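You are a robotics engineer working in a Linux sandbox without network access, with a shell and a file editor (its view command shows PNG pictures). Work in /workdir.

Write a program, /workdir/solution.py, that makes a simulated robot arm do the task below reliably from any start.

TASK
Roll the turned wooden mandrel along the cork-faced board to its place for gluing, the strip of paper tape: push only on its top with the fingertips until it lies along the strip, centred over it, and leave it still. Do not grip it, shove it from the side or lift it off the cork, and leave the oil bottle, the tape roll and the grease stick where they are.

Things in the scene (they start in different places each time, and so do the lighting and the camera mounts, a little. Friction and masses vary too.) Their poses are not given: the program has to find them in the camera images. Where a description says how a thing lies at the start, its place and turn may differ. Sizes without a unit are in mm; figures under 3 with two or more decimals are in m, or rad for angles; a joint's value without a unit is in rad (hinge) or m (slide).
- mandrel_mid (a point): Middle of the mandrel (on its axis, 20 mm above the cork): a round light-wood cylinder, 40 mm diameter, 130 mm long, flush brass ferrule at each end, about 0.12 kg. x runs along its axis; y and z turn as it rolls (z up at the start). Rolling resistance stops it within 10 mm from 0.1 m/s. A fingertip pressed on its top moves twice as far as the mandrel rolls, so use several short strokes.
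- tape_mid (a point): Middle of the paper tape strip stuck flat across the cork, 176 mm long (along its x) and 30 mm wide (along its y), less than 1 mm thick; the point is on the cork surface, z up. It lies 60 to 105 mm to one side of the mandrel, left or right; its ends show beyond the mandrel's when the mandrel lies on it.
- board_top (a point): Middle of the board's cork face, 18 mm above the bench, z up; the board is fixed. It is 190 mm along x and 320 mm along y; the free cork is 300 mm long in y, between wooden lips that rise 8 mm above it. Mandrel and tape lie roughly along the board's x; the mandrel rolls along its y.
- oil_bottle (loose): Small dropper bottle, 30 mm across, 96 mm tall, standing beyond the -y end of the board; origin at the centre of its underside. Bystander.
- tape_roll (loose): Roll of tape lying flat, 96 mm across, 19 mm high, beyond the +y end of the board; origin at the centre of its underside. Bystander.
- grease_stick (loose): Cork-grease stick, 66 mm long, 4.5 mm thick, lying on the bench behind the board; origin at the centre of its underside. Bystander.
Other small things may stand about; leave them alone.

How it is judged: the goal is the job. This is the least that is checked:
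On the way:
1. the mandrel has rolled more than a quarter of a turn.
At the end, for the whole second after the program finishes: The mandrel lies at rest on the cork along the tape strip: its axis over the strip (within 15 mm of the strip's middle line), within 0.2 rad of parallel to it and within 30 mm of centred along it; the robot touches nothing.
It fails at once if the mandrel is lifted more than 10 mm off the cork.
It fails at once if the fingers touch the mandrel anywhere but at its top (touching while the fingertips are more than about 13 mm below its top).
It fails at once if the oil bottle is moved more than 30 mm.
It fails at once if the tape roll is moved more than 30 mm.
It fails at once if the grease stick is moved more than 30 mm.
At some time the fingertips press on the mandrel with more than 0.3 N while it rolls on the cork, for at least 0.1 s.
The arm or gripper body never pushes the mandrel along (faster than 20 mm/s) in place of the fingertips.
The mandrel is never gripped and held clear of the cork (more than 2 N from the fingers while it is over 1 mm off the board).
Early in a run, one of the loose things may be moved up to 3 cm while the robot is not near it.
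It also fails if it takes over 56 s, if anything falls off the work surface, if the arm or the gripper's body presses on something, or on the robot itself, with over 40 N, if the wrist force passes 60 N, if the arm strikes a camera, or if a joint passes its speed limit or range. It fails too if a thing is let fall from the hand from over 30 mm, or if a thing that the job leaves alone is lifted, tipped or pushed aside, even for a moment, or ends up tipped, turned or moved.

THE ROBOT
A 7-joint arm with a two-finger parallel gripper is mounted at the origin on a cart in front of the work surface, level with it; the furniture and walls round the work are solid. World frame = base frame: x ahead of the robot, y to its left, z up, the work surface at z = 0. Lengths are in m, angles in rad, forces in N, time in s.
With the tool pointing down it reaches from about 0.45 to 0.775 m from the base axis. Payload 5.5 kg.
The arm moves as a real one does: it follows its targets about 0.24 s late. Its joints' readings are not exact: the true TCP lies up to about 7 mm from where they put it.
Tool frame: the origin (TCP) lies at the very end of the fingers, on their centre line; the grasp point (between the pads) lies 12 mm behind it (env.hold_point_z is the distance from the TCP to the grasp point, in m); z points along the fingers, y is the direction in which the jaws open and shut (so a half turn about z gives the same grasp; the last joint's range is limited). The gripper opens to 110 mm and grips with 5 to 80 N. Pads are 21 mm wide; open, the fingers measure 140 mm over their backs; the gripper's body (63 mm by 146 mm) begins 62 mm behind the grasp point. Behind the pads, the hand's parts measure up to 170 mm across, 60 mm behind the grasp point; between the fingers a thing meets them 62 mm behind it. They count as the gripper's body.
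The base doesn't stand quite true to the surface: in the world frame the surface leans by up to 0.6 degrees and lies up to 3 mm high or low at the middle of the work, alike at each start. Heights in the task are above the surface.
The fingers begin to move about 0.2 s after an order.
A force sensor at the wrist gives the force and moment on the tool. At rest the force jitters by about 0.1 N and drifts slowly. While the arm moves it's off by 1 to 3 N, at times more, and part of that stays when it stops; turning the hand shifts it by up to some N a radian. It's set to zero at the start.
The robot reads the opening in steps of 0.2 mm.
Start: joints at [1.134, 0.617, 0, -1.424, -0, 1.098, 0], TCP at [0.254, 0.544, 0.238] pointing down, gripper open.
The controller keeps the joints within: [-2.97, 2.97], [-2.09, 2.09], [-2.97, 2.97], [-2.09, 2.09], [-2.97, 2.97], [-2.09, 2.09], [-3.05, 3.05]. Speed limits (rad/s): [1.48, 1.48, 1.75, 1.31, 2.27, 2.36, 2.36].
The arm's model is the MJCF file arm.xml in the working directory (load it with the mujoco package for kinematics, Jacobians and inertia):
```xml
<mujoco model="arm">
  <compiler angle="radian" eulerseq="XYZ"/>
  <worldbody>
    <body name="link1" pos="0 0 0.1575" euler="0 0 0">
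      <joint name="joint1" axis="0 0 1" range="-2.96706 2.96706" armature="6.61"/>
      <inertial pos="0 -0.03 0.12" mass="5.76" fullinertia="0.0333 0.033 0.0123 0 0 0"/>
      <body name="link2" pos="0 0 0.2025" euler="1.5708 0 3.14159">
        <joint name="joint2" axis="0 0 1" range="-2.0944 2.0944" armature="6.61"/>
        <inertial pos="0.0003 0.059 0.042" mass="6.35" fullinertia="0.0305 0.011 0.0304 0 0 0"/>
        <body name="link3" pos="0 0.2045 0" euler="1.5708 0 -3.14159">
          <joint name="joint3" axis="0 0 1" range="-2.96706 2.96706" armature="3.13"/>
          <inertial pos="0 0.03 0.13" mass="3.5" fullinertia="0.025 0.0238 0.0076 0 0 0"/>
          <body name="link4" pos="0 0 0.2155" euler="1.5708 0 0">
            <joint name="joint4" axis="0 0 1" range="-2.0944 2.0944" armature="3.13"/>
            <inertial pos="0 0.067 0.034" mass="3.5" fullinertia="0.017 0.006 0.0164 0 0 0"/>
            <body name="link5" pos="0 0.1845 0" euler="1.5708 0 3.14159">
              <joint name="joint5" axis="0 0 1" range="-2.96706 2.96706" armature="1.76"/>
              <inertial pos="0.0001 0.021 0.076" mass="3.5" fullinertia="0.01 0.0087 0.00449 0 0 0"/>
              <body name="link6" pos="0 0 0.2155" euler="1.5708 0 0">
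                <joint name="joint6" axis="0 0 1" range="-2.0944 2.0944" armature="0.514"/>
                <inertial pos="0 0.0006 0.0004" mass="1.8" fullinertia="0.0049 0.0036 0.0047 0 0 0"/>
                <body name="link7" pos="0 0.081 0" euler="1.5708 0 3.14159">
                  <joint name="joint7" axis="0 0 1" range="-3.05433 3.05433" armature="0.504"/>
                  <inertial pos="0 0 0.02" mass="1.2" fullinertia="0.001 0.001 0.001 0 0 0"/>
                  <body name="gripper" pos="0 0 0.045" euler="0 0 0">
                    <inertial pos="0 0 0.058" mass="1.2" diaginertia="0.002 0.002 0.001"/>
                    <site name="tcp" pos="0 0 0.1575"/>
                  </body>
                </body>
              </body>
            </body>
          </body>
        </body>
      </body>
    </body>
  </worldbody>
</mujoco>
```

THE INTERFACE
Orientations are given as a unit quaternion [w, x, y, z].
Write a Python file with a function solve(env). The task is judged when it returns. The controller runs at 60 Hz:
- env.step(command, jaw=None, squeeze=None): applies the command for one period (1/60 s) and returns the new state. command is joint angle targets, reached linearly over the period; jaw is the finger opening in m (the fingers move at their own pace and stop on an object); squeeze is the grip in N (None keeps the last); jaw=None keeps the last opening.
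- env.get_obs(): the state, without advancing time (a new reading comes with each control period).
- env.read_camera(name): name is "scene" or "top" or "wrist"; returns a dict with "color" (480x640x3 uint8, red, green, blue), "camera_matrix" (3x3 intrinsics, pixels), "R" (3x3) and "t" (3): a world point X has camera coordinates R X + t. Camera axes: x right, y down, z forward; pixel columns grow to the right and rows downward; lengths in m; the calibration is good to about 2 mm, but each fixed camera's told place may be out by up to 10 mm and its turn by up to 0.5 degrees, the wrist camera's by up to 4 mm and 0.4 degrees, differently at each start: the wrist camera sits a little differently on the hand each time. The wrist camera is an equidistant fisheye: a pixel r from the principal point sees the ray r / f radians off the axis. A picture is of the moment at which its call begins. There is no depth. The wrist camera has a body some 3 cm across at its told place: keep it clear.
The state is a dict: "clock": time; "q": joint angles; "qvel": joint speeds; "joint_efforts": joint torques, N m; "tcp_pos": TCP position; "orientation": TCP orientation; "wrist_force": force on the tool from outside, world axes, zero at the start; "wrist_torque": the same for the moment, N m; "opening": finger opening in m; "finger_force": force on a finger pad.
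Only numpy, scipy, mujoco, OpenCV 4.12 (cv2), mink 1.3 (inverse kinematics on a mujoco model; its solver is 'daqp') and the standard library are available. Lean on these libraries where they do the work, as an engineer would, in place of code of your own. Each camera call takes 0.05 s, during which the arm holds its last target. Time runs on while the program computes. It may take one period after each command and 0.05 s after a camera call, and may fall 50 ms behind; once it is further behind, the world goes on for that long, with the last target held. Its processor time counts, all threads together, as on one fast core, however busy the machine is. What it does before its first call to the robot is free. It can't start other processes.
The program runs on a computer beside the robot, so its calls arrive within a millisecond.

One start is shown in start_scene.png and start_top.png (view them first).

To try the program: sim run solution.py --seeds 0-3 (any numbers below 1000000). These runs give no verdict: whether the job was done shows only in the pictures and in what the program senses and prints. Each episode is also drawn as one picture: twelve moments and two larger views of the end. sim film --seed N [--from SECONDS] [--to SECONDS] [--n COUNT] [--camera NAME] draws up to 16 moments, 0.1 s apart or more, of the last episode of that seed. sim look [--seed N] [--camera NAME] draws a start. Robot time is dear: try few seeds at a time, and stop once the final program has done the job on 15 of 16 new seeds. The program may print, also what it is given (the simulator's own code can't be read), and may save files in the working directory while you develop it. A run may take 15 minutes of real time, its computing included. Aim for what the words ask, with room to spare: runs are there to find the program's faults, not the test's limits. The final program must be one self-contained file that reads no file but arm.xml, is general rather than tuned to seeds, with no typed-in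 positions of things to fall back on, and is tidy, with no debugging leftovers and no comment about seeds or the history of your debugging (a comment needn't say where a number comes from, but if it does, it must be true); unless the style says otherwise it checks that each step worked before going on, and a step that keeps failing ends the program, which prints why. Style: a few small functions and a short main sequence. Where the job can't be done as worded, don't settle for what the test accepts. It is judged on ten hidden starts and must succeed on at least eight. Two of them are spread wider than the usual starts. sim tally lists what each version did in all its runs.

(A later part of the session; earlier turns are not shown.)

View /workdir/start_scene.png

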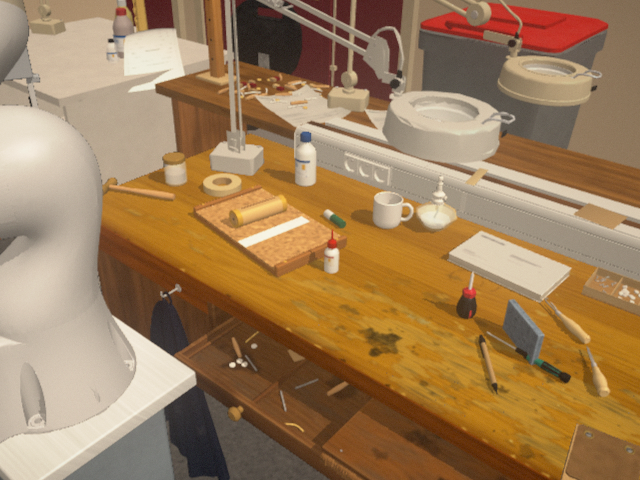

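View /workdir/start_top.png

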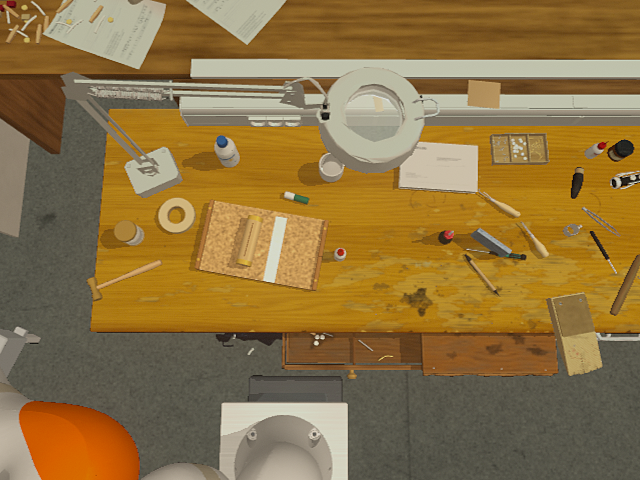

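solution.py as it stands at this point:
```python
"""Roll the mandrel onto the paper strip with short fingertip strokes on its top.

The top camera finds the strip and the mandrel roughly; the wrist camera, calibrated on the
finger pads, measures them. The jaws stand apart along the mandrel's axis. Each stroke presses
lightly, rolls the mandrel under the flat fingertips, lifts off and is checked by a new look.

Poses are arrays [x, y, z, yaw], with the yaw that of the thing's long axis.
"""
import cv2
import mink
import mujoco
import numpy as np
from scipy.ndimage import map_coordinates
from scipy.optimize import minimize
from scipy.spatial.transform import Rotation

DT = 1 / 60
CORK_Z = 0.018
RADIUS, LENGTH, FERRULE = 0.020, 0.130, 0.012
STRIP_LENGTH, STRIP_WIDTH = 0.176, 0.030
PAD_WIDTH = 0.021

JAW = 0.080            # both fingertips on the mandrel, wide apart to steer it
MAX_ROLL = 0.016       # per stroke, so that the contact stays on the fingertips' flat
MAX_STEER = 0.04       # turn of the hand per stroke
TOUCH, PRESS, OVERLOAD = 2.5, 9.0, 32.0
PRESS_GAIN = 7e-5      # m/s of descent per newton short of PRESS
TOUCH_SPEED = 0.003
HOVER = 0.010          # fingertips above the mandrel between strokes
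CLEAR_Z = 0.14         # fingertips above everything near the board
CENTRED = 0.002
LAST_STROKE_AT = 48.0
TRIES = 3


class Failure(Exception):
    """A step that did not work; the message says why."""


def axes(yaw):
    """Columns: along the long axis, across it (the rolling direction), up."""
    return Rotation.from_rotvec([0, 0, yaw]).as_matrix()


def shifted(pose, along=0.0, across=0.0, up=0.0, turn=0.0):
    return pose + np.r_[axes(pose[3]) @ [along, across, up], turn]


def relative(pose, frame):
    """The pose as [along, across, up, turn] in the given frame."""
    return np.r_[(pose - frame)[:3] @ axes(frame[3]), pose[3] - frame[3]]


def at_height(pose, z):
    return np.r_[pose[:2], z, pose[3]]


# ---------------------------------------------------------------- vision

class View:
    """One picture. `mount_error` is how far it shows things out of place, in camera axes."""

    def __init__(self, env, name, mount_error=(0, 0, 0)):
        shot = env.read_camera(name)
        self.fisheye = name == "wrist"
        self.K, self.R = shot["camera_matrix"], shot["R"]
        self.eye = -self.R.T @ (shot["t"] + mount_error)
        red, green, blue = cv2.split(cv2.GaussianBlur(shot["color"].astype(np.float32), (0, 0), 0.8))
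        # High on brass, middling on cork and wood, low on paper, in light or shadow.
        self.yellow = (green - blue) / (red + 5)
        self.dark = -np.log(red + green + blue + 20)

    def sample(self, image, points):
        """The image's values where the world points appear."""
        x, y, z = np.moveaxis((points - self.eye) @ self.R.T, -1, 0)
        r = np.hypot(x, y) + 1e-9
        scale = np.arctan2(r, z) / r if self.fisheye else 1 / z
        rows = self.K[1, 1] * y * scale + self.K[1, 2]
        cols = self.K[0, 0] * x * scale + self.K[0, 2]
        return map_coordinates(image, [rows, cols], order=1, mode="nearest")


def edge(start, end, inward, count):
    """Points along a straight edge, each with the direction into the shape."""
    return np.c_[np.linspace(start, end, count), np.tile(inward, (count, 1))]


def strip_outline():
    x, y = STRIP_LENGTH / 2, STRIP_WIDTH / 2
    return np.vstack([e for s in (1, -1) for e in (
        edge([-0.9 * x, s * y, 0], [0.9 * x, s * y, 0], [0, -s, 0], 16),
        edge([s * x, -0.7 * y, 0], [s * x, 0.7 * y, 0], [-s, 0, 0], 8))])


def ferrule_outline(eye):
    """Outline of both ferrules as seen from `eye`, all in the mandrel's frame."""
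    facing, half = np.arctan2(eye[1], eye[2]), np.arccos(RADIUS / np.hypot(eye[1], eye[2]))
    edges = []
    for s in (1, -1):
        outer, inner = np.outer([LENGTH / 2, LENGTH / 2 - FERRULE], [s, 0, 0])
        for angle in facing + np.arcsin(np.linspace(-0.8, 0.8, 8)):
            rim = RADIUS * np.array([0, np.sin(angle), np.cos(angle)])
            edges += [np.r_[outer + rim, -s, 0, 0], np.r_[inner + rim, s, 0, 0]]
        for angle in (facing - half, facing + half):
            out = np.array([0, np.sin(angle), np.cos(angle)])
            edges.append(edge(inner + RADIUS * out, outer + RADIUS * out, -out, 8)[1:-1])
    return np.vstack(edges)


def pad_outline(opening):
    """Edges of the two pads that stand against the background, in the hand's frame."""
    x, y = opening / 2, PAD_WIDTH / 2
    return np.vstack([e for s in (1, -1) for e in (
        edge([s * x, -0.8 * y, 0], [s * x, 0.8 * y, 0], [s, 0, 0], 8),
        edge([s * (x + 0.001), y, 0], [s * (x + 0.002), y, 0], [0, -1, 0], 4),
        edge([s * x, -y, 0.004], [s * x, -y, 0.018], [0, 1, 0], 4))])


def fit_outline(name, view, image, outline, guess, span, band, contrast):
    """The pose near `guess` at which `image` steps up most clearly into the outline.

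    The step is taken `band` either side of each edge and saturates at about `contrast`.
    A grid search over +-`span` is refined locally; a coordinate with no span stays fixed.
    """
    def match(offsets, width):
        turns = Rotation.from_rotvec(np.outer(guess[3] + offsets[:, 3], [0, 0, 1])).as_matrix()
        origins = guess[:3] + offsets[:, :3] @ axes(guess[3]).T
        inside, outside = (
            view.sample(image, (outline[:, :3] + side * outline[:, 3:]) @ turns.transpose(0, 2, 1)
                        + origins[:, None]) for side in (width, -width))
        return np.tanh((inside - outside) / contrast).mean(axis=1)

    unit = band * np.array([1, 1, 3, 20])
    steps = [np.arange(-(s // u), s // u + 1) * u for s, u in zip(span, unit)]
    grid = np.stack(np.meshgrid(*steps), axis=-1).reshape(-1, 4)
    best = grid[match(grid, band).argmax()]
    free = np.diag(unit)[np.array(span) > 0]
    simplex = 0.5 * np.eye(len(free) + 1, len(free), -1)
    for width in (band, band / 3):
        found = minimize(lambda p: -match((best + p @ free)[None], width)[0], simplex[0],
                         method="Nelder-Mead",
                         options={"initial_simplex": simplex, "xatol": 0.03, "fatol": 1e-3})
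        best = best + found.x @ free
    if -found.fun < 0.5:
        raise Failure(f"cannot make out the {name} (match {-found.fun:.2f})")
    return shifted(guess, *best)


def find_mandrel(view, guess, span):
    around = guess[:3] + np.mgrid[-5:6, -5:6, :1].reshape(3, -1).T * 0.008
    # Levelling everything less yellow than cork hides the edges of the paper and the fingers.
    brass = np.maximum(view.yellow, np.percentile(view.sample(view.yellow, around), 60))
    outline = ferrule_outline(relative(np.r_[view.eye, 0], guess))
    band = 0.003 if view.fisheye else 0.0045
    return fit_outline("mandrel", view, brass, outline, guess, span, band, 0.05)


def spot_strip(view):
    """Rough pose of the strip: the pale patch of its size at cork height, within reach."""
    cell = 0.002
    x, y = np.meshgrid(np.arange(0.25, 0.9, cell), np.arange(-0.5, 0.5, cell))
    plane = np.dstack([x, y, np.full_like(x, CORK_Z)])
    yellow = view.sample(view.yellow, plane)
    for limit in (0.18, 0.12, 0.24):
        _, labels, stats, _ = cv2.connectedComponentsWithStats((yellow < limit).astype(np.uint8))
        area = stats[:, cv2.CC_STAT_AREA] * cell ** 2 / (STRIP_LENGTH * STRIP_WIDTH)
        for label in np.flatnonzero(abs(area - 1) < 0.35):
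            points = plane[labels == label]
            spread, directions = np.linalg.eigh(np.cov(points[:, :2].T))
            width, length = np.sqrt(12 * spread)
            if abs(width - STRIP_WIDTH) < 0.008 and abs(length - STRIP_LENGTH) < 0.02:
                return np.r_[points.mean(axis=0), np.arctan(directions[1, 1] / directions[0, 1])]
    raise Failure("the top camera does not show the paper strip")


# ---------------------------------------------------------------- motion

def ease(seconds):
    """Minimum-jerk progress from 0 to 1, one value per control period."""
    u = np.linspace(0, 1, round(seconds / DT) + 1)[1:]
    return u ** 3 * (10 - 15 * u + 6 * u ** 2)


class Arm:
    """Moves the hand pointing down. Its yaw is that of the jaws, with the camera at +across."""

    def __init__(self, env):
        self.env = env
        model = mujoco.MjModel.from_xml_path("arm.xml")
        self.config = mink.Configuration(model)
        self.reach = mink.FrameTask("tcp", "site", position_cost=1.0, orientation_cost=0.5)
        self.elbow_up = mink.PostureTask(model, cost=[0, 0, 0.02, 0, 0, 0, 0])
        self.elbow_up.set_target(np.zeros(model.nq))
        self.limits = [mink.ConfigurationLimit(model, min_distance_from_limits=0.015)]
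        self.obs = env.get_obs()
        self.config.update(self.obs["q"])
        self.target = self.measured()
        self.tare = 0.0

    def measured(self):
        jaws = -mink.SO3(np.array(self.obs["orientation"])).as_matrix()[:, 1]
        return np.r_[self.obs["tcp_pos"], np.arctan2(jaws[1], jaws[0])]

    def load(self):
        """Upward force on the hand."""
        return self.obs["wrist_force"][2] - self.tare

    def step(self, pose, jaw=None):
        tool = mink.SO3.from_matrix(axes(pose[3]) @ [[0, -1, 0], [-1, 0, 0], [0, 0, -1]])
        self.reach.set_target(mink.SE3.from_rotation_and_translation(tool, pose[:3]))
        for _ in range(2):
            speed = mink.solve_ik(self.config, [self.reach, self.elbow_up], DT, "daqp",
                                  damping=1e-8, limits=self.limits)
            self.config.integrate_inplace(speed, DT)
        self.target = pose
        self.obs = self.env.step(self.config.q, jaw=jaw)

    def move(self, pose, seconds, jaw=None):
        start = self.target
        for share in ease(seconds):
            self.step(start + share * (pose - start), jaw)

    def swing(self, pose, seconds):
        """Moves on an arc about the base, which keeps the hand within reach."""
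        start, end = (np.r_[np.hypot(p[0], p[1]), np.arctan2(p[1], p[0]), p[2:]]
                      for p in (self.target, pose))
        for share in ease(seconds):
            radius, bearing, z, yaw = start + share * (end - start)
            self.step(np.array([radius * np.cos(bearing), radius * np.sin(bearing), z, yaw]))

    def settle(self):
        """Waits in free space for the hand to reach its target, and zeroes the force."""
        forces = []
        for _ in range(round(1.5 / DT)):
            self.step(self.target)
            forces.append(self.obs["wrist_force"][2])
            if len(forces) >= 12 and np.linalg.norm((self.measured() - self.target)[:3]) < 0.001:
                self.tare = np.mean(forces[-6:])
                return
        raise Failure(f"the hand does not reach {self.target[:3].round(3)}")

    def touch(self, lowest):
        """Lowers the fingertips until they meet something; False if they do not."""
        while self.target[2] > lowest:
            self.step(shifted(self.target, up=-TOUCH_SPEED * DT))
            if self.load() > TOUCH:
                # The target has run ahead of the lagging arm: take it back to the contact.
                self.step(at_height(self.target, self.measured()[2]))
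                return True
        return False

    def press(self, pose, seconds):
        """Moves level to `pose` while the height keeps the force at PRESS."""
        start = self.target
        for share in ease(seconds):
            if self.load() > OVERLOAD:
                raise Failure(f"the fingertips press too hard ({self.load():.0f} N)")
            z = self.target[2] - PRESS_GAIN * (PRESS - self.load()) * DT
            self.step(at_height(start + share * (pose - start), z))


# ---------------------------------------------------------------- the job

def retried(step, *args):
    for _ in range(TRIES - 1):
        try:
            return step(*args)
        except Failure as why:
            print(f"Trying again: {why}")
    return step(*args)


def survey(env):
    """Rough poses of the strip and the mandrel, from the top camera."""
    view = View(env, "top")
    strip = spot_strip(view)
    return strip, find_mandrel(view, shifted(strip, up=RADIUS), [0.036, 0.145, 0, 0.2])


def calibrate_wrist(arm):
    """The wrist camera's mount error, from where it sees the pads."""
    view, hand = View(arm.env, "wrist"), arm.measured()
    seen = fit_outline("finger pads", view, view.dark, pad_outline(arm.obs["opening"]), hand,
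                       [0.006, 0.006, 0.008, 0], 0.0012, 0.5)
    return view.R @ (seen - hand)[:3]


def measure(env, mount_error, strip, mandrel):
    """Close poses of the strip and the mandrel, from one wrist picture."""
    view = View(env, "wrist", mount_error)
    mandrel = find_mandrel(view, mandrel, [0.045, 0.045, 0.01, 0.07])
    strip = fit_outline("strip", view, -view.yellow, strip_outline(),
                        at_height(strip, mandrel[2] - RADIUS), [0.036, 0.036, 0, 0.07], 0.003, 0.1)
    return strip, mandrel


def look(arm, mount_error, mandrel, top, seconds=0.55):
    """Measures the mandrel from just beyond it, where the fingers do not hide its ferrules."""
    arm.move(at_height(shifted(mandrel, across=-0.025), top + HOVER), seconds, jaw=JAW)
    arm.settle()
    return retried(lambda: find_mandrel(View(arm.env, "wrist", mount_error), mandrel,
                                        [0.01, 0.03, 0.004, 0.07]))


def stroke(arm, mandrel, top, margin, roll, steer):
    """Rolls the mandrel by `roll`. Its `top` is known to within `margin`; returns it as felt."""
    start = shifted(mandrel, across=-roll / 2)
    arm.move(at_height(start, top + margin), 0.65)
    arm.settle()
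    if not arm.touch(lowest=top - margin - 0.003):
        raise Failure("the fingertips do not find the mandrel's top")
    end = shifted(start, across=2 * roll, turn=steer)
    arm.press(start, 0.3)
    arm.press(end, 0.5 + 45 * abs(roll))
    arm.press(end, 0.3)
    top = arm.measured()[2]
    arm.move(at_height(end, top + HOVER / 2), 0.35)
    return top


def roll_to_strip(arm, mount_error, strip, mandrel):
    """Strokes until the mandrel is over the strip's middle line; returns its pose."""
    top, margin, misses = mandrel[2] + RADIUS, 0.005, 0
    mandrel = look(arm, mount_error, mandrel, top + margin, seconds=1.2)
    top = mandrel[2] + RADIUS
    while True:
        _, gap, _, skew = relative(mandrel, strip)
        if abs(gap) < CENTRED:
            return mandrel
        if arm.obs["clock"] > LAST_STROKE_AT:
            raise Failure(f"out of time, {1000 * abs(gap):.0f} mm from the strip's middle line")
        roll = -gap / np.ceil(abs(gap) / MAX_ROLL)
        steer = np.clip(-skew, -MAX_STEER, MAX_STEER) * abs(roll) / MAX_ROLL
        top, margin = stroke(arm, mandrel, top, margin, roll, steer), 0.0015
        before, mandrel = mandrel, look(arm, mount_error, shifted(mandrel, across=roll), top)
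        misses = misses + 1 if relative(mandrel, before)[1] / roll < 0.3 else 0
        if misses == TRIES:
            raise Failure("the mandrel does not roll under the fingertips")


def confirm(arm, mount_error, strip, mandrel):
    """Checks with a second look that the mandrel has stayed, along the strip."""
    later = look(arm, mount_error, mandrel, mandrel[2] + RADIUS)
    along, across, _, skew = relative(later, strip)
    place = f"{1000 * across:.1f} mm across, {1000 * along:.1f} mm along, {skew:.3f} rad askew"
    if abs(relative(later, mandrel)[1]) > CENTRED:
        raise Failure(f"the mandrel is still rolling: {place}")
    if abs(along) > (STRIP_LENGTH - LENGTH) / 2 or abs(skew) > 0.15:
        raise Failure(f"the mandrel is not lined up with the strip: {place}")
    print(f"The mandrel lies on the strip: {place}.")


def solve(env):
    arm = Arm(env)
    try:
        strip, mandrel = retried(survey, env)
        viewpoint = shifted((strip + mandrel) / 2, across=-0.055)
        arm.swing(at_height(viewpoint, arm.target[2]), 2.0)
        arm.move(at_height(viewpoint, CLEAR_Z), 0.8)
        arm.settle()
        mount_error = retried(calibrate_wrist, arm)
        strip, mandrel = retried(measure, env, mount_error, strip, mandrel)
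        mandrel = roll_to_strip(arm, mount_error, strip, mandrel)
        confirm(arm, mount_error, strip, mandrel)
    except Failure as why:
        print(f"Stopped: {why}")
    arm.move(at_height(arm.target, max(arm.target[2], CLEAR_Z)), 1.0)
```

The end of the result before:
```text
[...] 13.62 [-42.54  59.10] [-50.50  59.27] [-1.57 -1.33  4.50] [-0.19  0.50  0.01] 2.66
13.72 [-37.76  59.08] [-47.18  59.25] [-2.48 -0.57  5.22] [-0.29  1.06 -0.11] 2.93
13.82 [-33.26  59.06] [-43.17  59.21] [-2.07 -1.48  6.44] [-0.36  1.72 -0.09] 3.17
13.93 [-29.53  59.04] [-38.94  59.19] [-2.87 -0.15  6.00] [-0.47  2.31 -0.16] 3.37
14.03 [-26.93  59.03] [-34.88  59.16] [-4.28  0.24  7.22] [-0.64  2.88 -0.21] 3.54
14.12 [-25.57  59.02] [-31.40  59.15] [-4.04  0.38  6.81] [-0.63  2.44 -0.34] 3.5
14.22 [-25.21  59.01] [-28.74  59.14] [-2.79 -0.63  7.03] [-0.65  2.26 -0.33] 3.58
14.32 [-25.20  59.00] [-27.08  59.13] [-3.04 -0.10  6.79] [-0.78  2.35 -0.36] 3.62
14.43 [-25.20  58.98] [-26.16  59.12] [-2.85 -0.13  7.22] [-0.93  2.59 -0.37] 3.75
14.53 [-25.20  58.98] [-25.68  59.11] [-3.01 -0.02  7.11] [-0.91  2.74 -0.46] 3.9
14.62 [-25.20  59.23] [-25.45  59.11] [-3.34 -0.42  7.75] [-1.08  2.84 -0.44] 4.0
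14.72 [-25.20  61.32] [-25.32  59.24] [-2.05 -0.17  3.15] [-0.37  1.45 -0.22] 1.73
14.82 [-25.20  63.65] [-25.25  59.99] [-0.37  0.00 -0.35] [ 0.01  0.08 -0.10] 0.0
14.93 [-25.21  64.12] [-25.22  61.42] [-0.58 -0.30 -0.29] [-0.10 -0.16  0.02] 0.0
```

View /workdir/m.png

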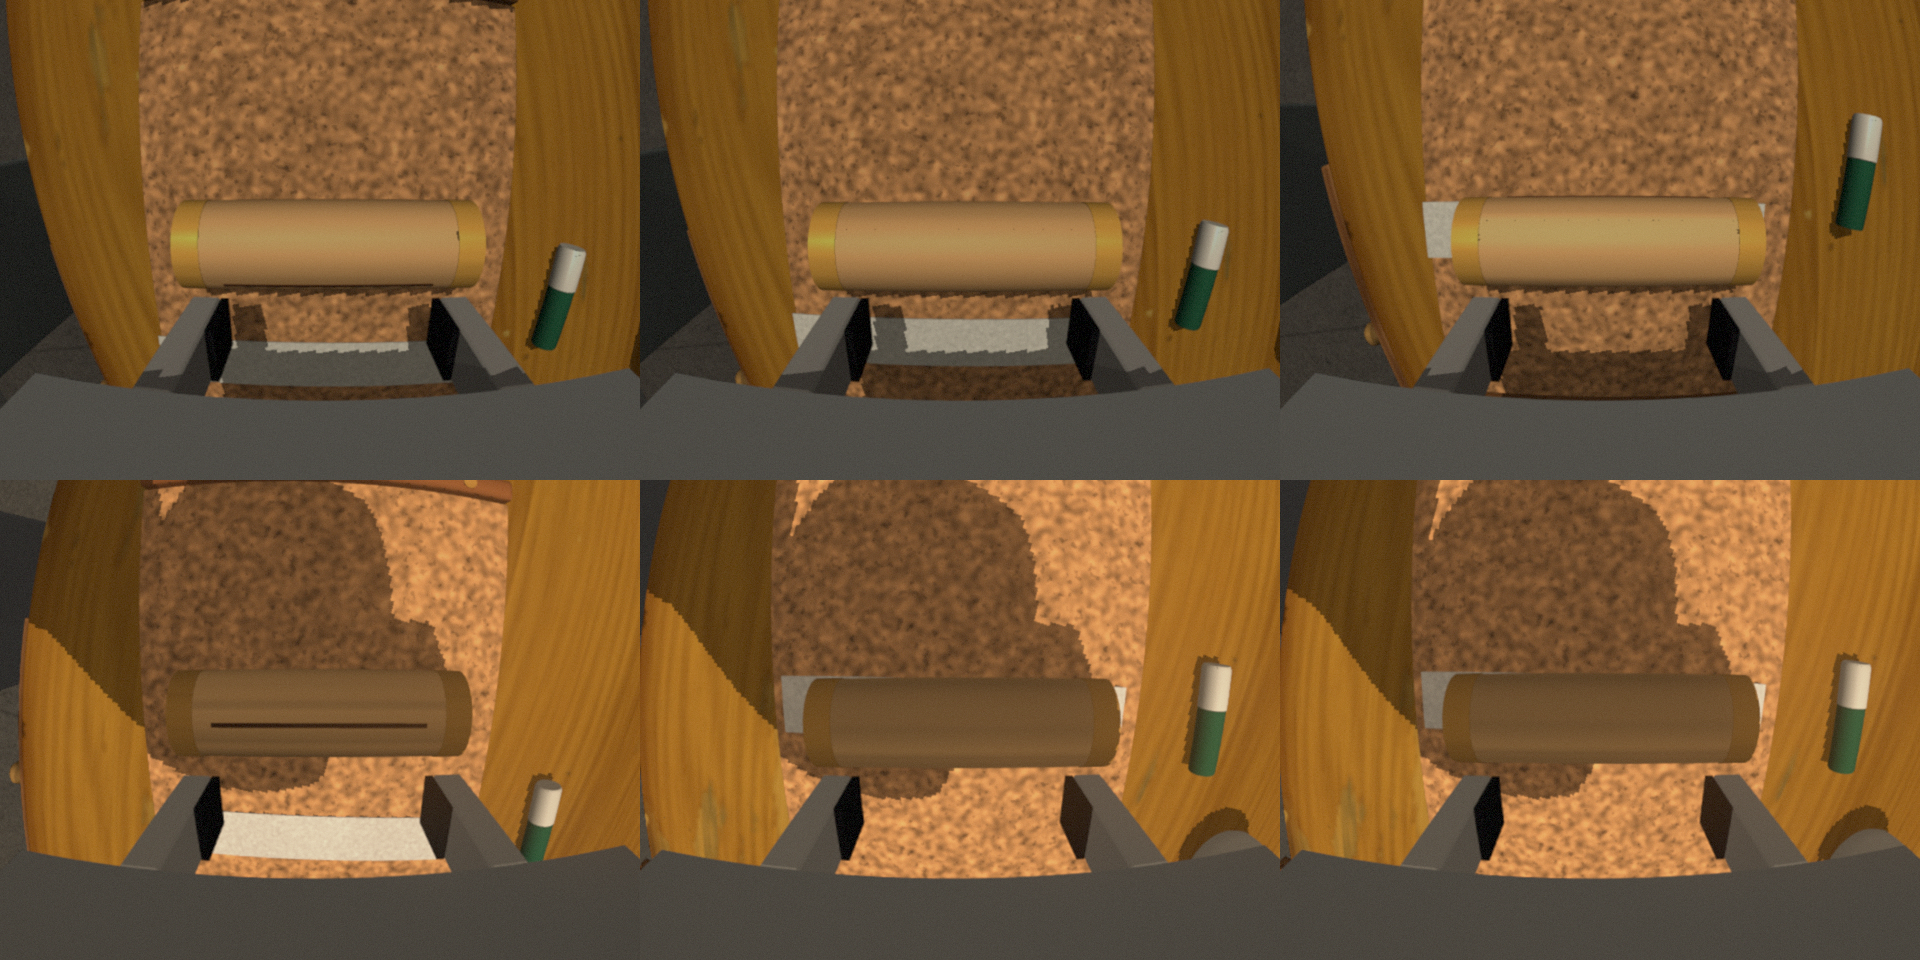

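```bash
cd /workdir; python - <<'E'
s=open('solution.py').read()
def rep(a,b):
    global s
    assert a in s,a
    s=s.replace(a,b)
rep("for width in (band, band / 3):","for width in band * np.array([1, 0.65, 0.4, 0.25]):")
rep("TOUCH, PRESS, OVERLOAD = 2.5, 9.0, 32.0","TOUCH, PRESS, OVERLOAD = 2.5, 11.0, 32.0")
rep("TOUCH_SPEED = 0.003\n","LEVEL_GAIN = 0.015     # rad/s of lean per newton metre of uneven load on the two fingertips\nMAX_LEAN = 0.03\nTOUCH_SPEED = 0.003\n")
rep("PAD_WIDTH = 0.021\n","PAD_WIDTH = 0.021\nSENSOR_TO_TCP = 0.1575\n")
rep("        self.tare = 0.0\n","        self.tare = np.zeros(2)\n        self.lean = 0.0\n")
rep('''        """Upward force on the hand."""
        return self.obs["wrist_force"][2] - self.tare
''','''        """Upward force on the fingertips, and their moment about the rolling direction."""
        force = self.obs["wrist_force"]
        moment = self.obs["wrist_torque"] + np.cross([0, 0, SENSOR_TO_TCP], force)
        return np.array([force[2], moment @ axes(self.target[3])[:, 1]]) - self.tare
''')
rep('''        tool = mink.SO3.from_matrix(axes(pose[3]) @ [[0, -1, 0], [-1, 0, 0], [0, 0, -1]])
''','''        tool = mink.SO3.from_rpy_radians(0, self.lean, pose[3]) @ POINTING_DOWN
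''')
rep("TRIES = 3\n","TRIES = 3\nPOINTING_DOWN = mink.SO3.from_matrix(np.array([[0.0, -1, 0], [-1, 0, 0], [0, 0, -1]]))\n")
rep("        forces = []\n","        loads = []\n")
rep('''forces.append(self.obs["wrist_force"][2])''',"loads.append(self.load())")
rep("len(forces)","len(loads)")
rep("self.tare = np.mean(forces[-6:])","self.tare += np.mean(loads[-8:], axis=0)")
rep("zeroes the force","zeroes the load")
rep("if self.load() > TOUCH","if self.load()[0] > TOUCH")
rep("take it back to the contact.","take it back to just below the contact.")
rep("at_height(self.target, self.measured()[2]))","at_height(self.target, self.measured()[2] - 0.00015))")
rep('''while the height keeps the force at PRESS."""''','''while height and lean share PRESS between the fingertips."""''')
rep('''            if self.load() > OVERLOAD:
                raise Failure(f"the fingertips press too hard ({self.load():.0f} N)")
            z = self.target[2] - PRESS_GAIN * (PRESS - self.load()) * DT
''','''            force, moment = self.load()
            if force > OVERLOAD:
                raise Failure(f"the fingertips press too hard ({force:.0f} N)")
            self.lean = np.clip(self.lean + LEVEL_GAIN * moment * DT, -MAX_LEAN, MAX_LEAN)
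            z = self.target[2] - PRESS_GAIN * (PRESS - force) * DT
''')
open('solution.py','w').write(s)
w=open('wrap2.py').read().replace("-arm.tare ","-arm.tare[0] ").replace(" top {top"," lean {arm.lean:.4f} top {top")
open('wrap2.py','w').write(w)
E
cat solution.py wrap2.py wrap.py > t.py; sim run t.py --seeds 1,4,6
```

```text
seed 1: ran (37.51 s, 0.28 s of it while the program computed)
  peaks (forces smoothed over 0.04 s; joint_speed as a share of its limit): {'wrist_N': 11.24, 'joint_speed': 0.75}
  printed:
    top [ 0.531 -0.041  0.018  0.224] [ 1.3 79.6 20.  35.4] wrist [ 1.3 79.7 20.  37.8] mount [-1.7  1.   0.2]
    err [ 0.1 79.9 19.5 36.2]
      t=10.3 roll -16.0 steer -0.036 lean -0.0056 top 59.3->58.8 peak 11.8 rolling 5.8..11.8 err [ 0.9 63.5 19.9 14.5]
      t=15.0 roll -15.9 steer -0.014 lean -0.0063 top 58.8->58.9 peak 12.6 rolling 7.6..12.6 err [ 1.5 47.9 20.   0.3]
      t=19.7 roll -16.0 steer -0.000 lean -0.0061 top 58.9->59.1 peak 11.3 rolling 8.3..11.3 err [ 1.5 32.  19.7 -1.2]
      t=24.3 roll -10.7 steer 0.001 lean -0.0058 top 59.1->59.1 peak 10.9 rolling 8.3..10.9 err [ 1.7 21.3 19.5  1.9]
      t=28.8 roll -10.6 steer -0.001 lean -0.0059 top 59.1->59.2 peak 11.3 rolling 7.4..11.3 err [ 1.9 10.4 19.5  0.7]
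      t=33.4 roll -10.4 steer -0.000 lean -0.0059 top 59.2->59.3 peak 11.4 rolling 7.5..11.4 err [ 2.1  0.  19.5 -1.7]
    err [ 2.1  0.  19.7 -2. ]
    The mandrel lies on the strip: 0.0 mm across, 2.1 mm along, -0.002 rad askew.
    log 62636
seed 4: ran (33.2 s, 0.27 s of it while the program computed)
  peaks (forces smoothed over 0.04 s; joint_speed as a share of its limit): {'wrist_N': 11.88, 'joint_speed': 0.79}
  printed:
    top [ 0.48   0.007  0.018 -0.217] [ -6.6 -70.5  20.   54.8] wrist [ -6.9 -70.2  20.   52. ] mount [ 1.3 -2.2  3.1]
    err [ -6.9 -70.3  19.8  51.9]
      t=10.3 roll 14.1 steer -0.035 lean -0.0059 top 60.2->59.0 peak 9.0 rolling 5.8..9.0 err [ -7.5 -56.5  19.6  37.6]
      t=14.9 roll 14.1 steer -0.033 lean -0.0078 top 59.0->58.9 peak 10.1 rolling 7.1..9.8 err [ -7.7 -42.3  19.7   5.1]
      t=19.6 roll 14.1 steer -0.004 lean -0.0072 top 58.9->58.8 peak 10.7 rolling 8.5..10.7 err [ -7.7 -28.7  19.2  -0.4]
      t=24.3 roll 14.3 steer 0.000 lean -0.0067 top 58.8->58.7 peak 11.1 rolling 8.3..11.1 err [ -7.5 -14.4  18.9   2. ]
      t=29.0 roll 14.4 steer -0.002 lean -0.0068 top 58.7->58.7 peak 11.8 rolling 8.2..11.8 err [-7.3  0.4 18.9  1.8]
    err [-7.3  0.4 18.8  2.4]
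    The mandrel lies on the strip: 0.4 mm across, -7.3 mm along, 0.002 rad askew.
    log 61704
seed 6: ran (37.68 s, 0.18 s of it while the program computed)
  peaks (forces smoothed over 0.04 s; joint_speed as a share of its limit): {'wrist_N': 11.09, 'joint_speed': 0.81}
  printed:
    top [ 0.502 -0.088  0.018 -0.058] [  3.1  81.1  20.  -61.7] wrist [  2.8  80.4  20.  -61.6] mount [ 2.4  0.1 -2.9]
    err [  1.7  80.8  19.8 -62.4]
      t=10.3 roll -13.5 steer 0.034 lean -0.0063 top 59.9->58.9 peak 9.4 rolling 5.9..9.3 err [  0.9  68.   19.9 -62.8]
      t=14.9 roll -13.6 steer 0.034 lean -0.0077 top 58.9->59.0 peak 11.1 rolling 7.5..11.1 err [  0.2  54.3  20.  -25.9]
      t=19.6 roll -13.6 steer 0.022 lean -0.0082 top 59.0->59.1 peak 11.0 rolling 8.2..11.0 err [-0.2 40.8 19.5 -5.6]
      t=24.3 roll -13.6 steer 0.005 lean -0.0077 top 59.1->59.1 peak 11.3 rolling 8.2..11.3 err [-0.1 27.4 19.3  0.6]
      t=28.9 roll -13.7 steer -0.000 lean -0.0067 top 59.1->59.2 peak 11.7 rolling 8.5..11.7 err [-0.1 13.6 19.4 -1.2]
      t=33.6 roll -13.6 steer 0.001 lean -0.0074 top 59.2->59.3 peak 11.2 rolling 7.9..11.2 err [ 0.1  0.  19.5 -0.9]
    err [ 0.1 -0.1 19.5 -0.9]
    The mandrel lies on the strip: -0.1 mm across, 0.1 mm along, -0.001 rad askew.
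    log 97682
seed 1 drawn, picture: /workdir/pics/film_18_1.png
seed 4 drawn, picture: /workdir/pics/film_18_4.png
seed 6 drawn, picture: /workdir/pics/film_18_6.png
3 run
```

```bash
cd /workdir; sed -i 's|roll = -gap / np.ceil(abs(gap) / MAX_ROLL)|roll = -gap / np.ceil((abs(gap) - CENTRED / 2) / MAX_ROLL)|; s|LAST_STROKE_AT = 48.0|LAST_STROKE_AT = 47.5  # s; leaves time to finish that stroke, check and withdraw|' solution.py; sim run solution.py --seeds 100-107
```

```text
seed 100: ran (33.3 s, 0.15 s of it while the program computed)
  peaks (forces smoothed over 0.04 s; joint_speed as a share of its limit): {'wrist_N': 11.21, 'joint_speed': 0.8}
  printed:
    The mandrel lies on the strip: 0.5 mm across, 6.9 mm along, 0.001 rad askew.
seed 101: ran (32.82 s, 0.08 s of it while the program computed)
  peaks (forces smoothed over 0.04 s; joint_speed as a share of its limit): {'wrist_N': 12.24, 'joint_speed': 0.8}
  printed:
    The mandrel lies on the strip: 0.3 mm across, -3.2 mm along, 0.002 rad askew.
seed 102: ran (32.8 s, 0.1 s of it while the program computed)
  peaks (forces smoothed over 0.04 s; joint_speed as a share of its limit): {'wrist_N': 11.62, 'joint_speed': 0.75}
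  printed:
    The mandrel lies on the strip: 0.2 mm across, 3.1 mm along, 0.000 rad askew.
seed 103: ran (32.85 s, 0.1 s of it while the program computed)
  peaks (forces smoothed over 0.04 s; joint_speed as a share of its limit): {'wrist_N': 11.75, 'joint_speed': 0.94}
  printed:
    The mandrel lies on the strip: 0.4 mm across, 4.1 mm along, -0.000 rad askew.
seed 104: ran (37.69 s, 0.07 s of it while the program computed)
  peaks (forces smoothed over 0.04 s; joint_speed as a share of its limit): {'wrist_N': 11.3, 'joint_speed': 0.77}
  printed:
    The mandrel lies on the strip: 0.1 mm across, -2.1 mm along, -0.001 rad askew.
seed 105: ran (33.01 s, 0.06 s of it while the program computed)
  peaks (forces smoothed over 0.04 s; joint_speed as a share of its limit): {'wrist_N': 10.86, 'joint_speed': 0.71}
  printed:
    The mandrel lies on the strip: 0.3 mm across, 1.1 mm along, -0.001 rad askew.
seed 106: ran (33.47 s, 0.08 s of it while the program computed)
  peaks (forces smoothed over 0.04 s; joint_speed as a share of its limit): {'wrist_N': 11.15, 'joint_speed': 0.95}
  printed:
    The mandrel lies on the strip: -0.3 mm across, 4.8 mm along, 0.000 rad askew.
seed 107: ran (37.44 s, 0.07 s of it while the program computed)
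  peaks (forces smoothed over 0.04 s; joint_speed as a share of its limit): {'wrist_N': 11.16, 'joint_speed': 0.9}
  printed:
    The mandrel lies on the strip: -0.2 mm across, -11.4 mm along, -0.001 rad askew.
seed 100 drawn, picture: /workdir/pics/film_26_100.png
seed 101 drawn, picture: /workdir/pics/film_26_101.png
seed 102 drawn, picture: /workdir/pics/film_26_102.png
seed 103 drawn, picture: /workdir/pics/film_26_103.png
seed 104 drawn, picture: /workdir/pics/film_26_104.png
seed 105 drawn, picture: /workdir/pics/film_26_105.png
seed 106 drawn, picture: /workdir/pics/film_26_106.png
seed 107 drawn, picture: /workdir/pics/film_26_107.png
8 run
```

```bash
cd /workdir; sed -i 's|arm.target\[2\]), 2.0)|arm.target[2]), 3.0)|' solution.py; grep -n "arm.swing" solution.py
cat > ends.py <<'E'
import cv2,numpy as np,sys,glob
im=[cv2.imread(f)[675:1125,0:600][60:360,60:540] for f in sys.argv[1:]]
cv2.imwrite('m.png',np.vstack([np.hstack(im[i:i+4]) for i in range(0,len(im),4)]))
E
python ends.py pics/film_26_10?.png
```

View /workdir/m.png

```text
367:        arm.swing(at_height(viewpoint, arm.target[2]), 3.0)
```

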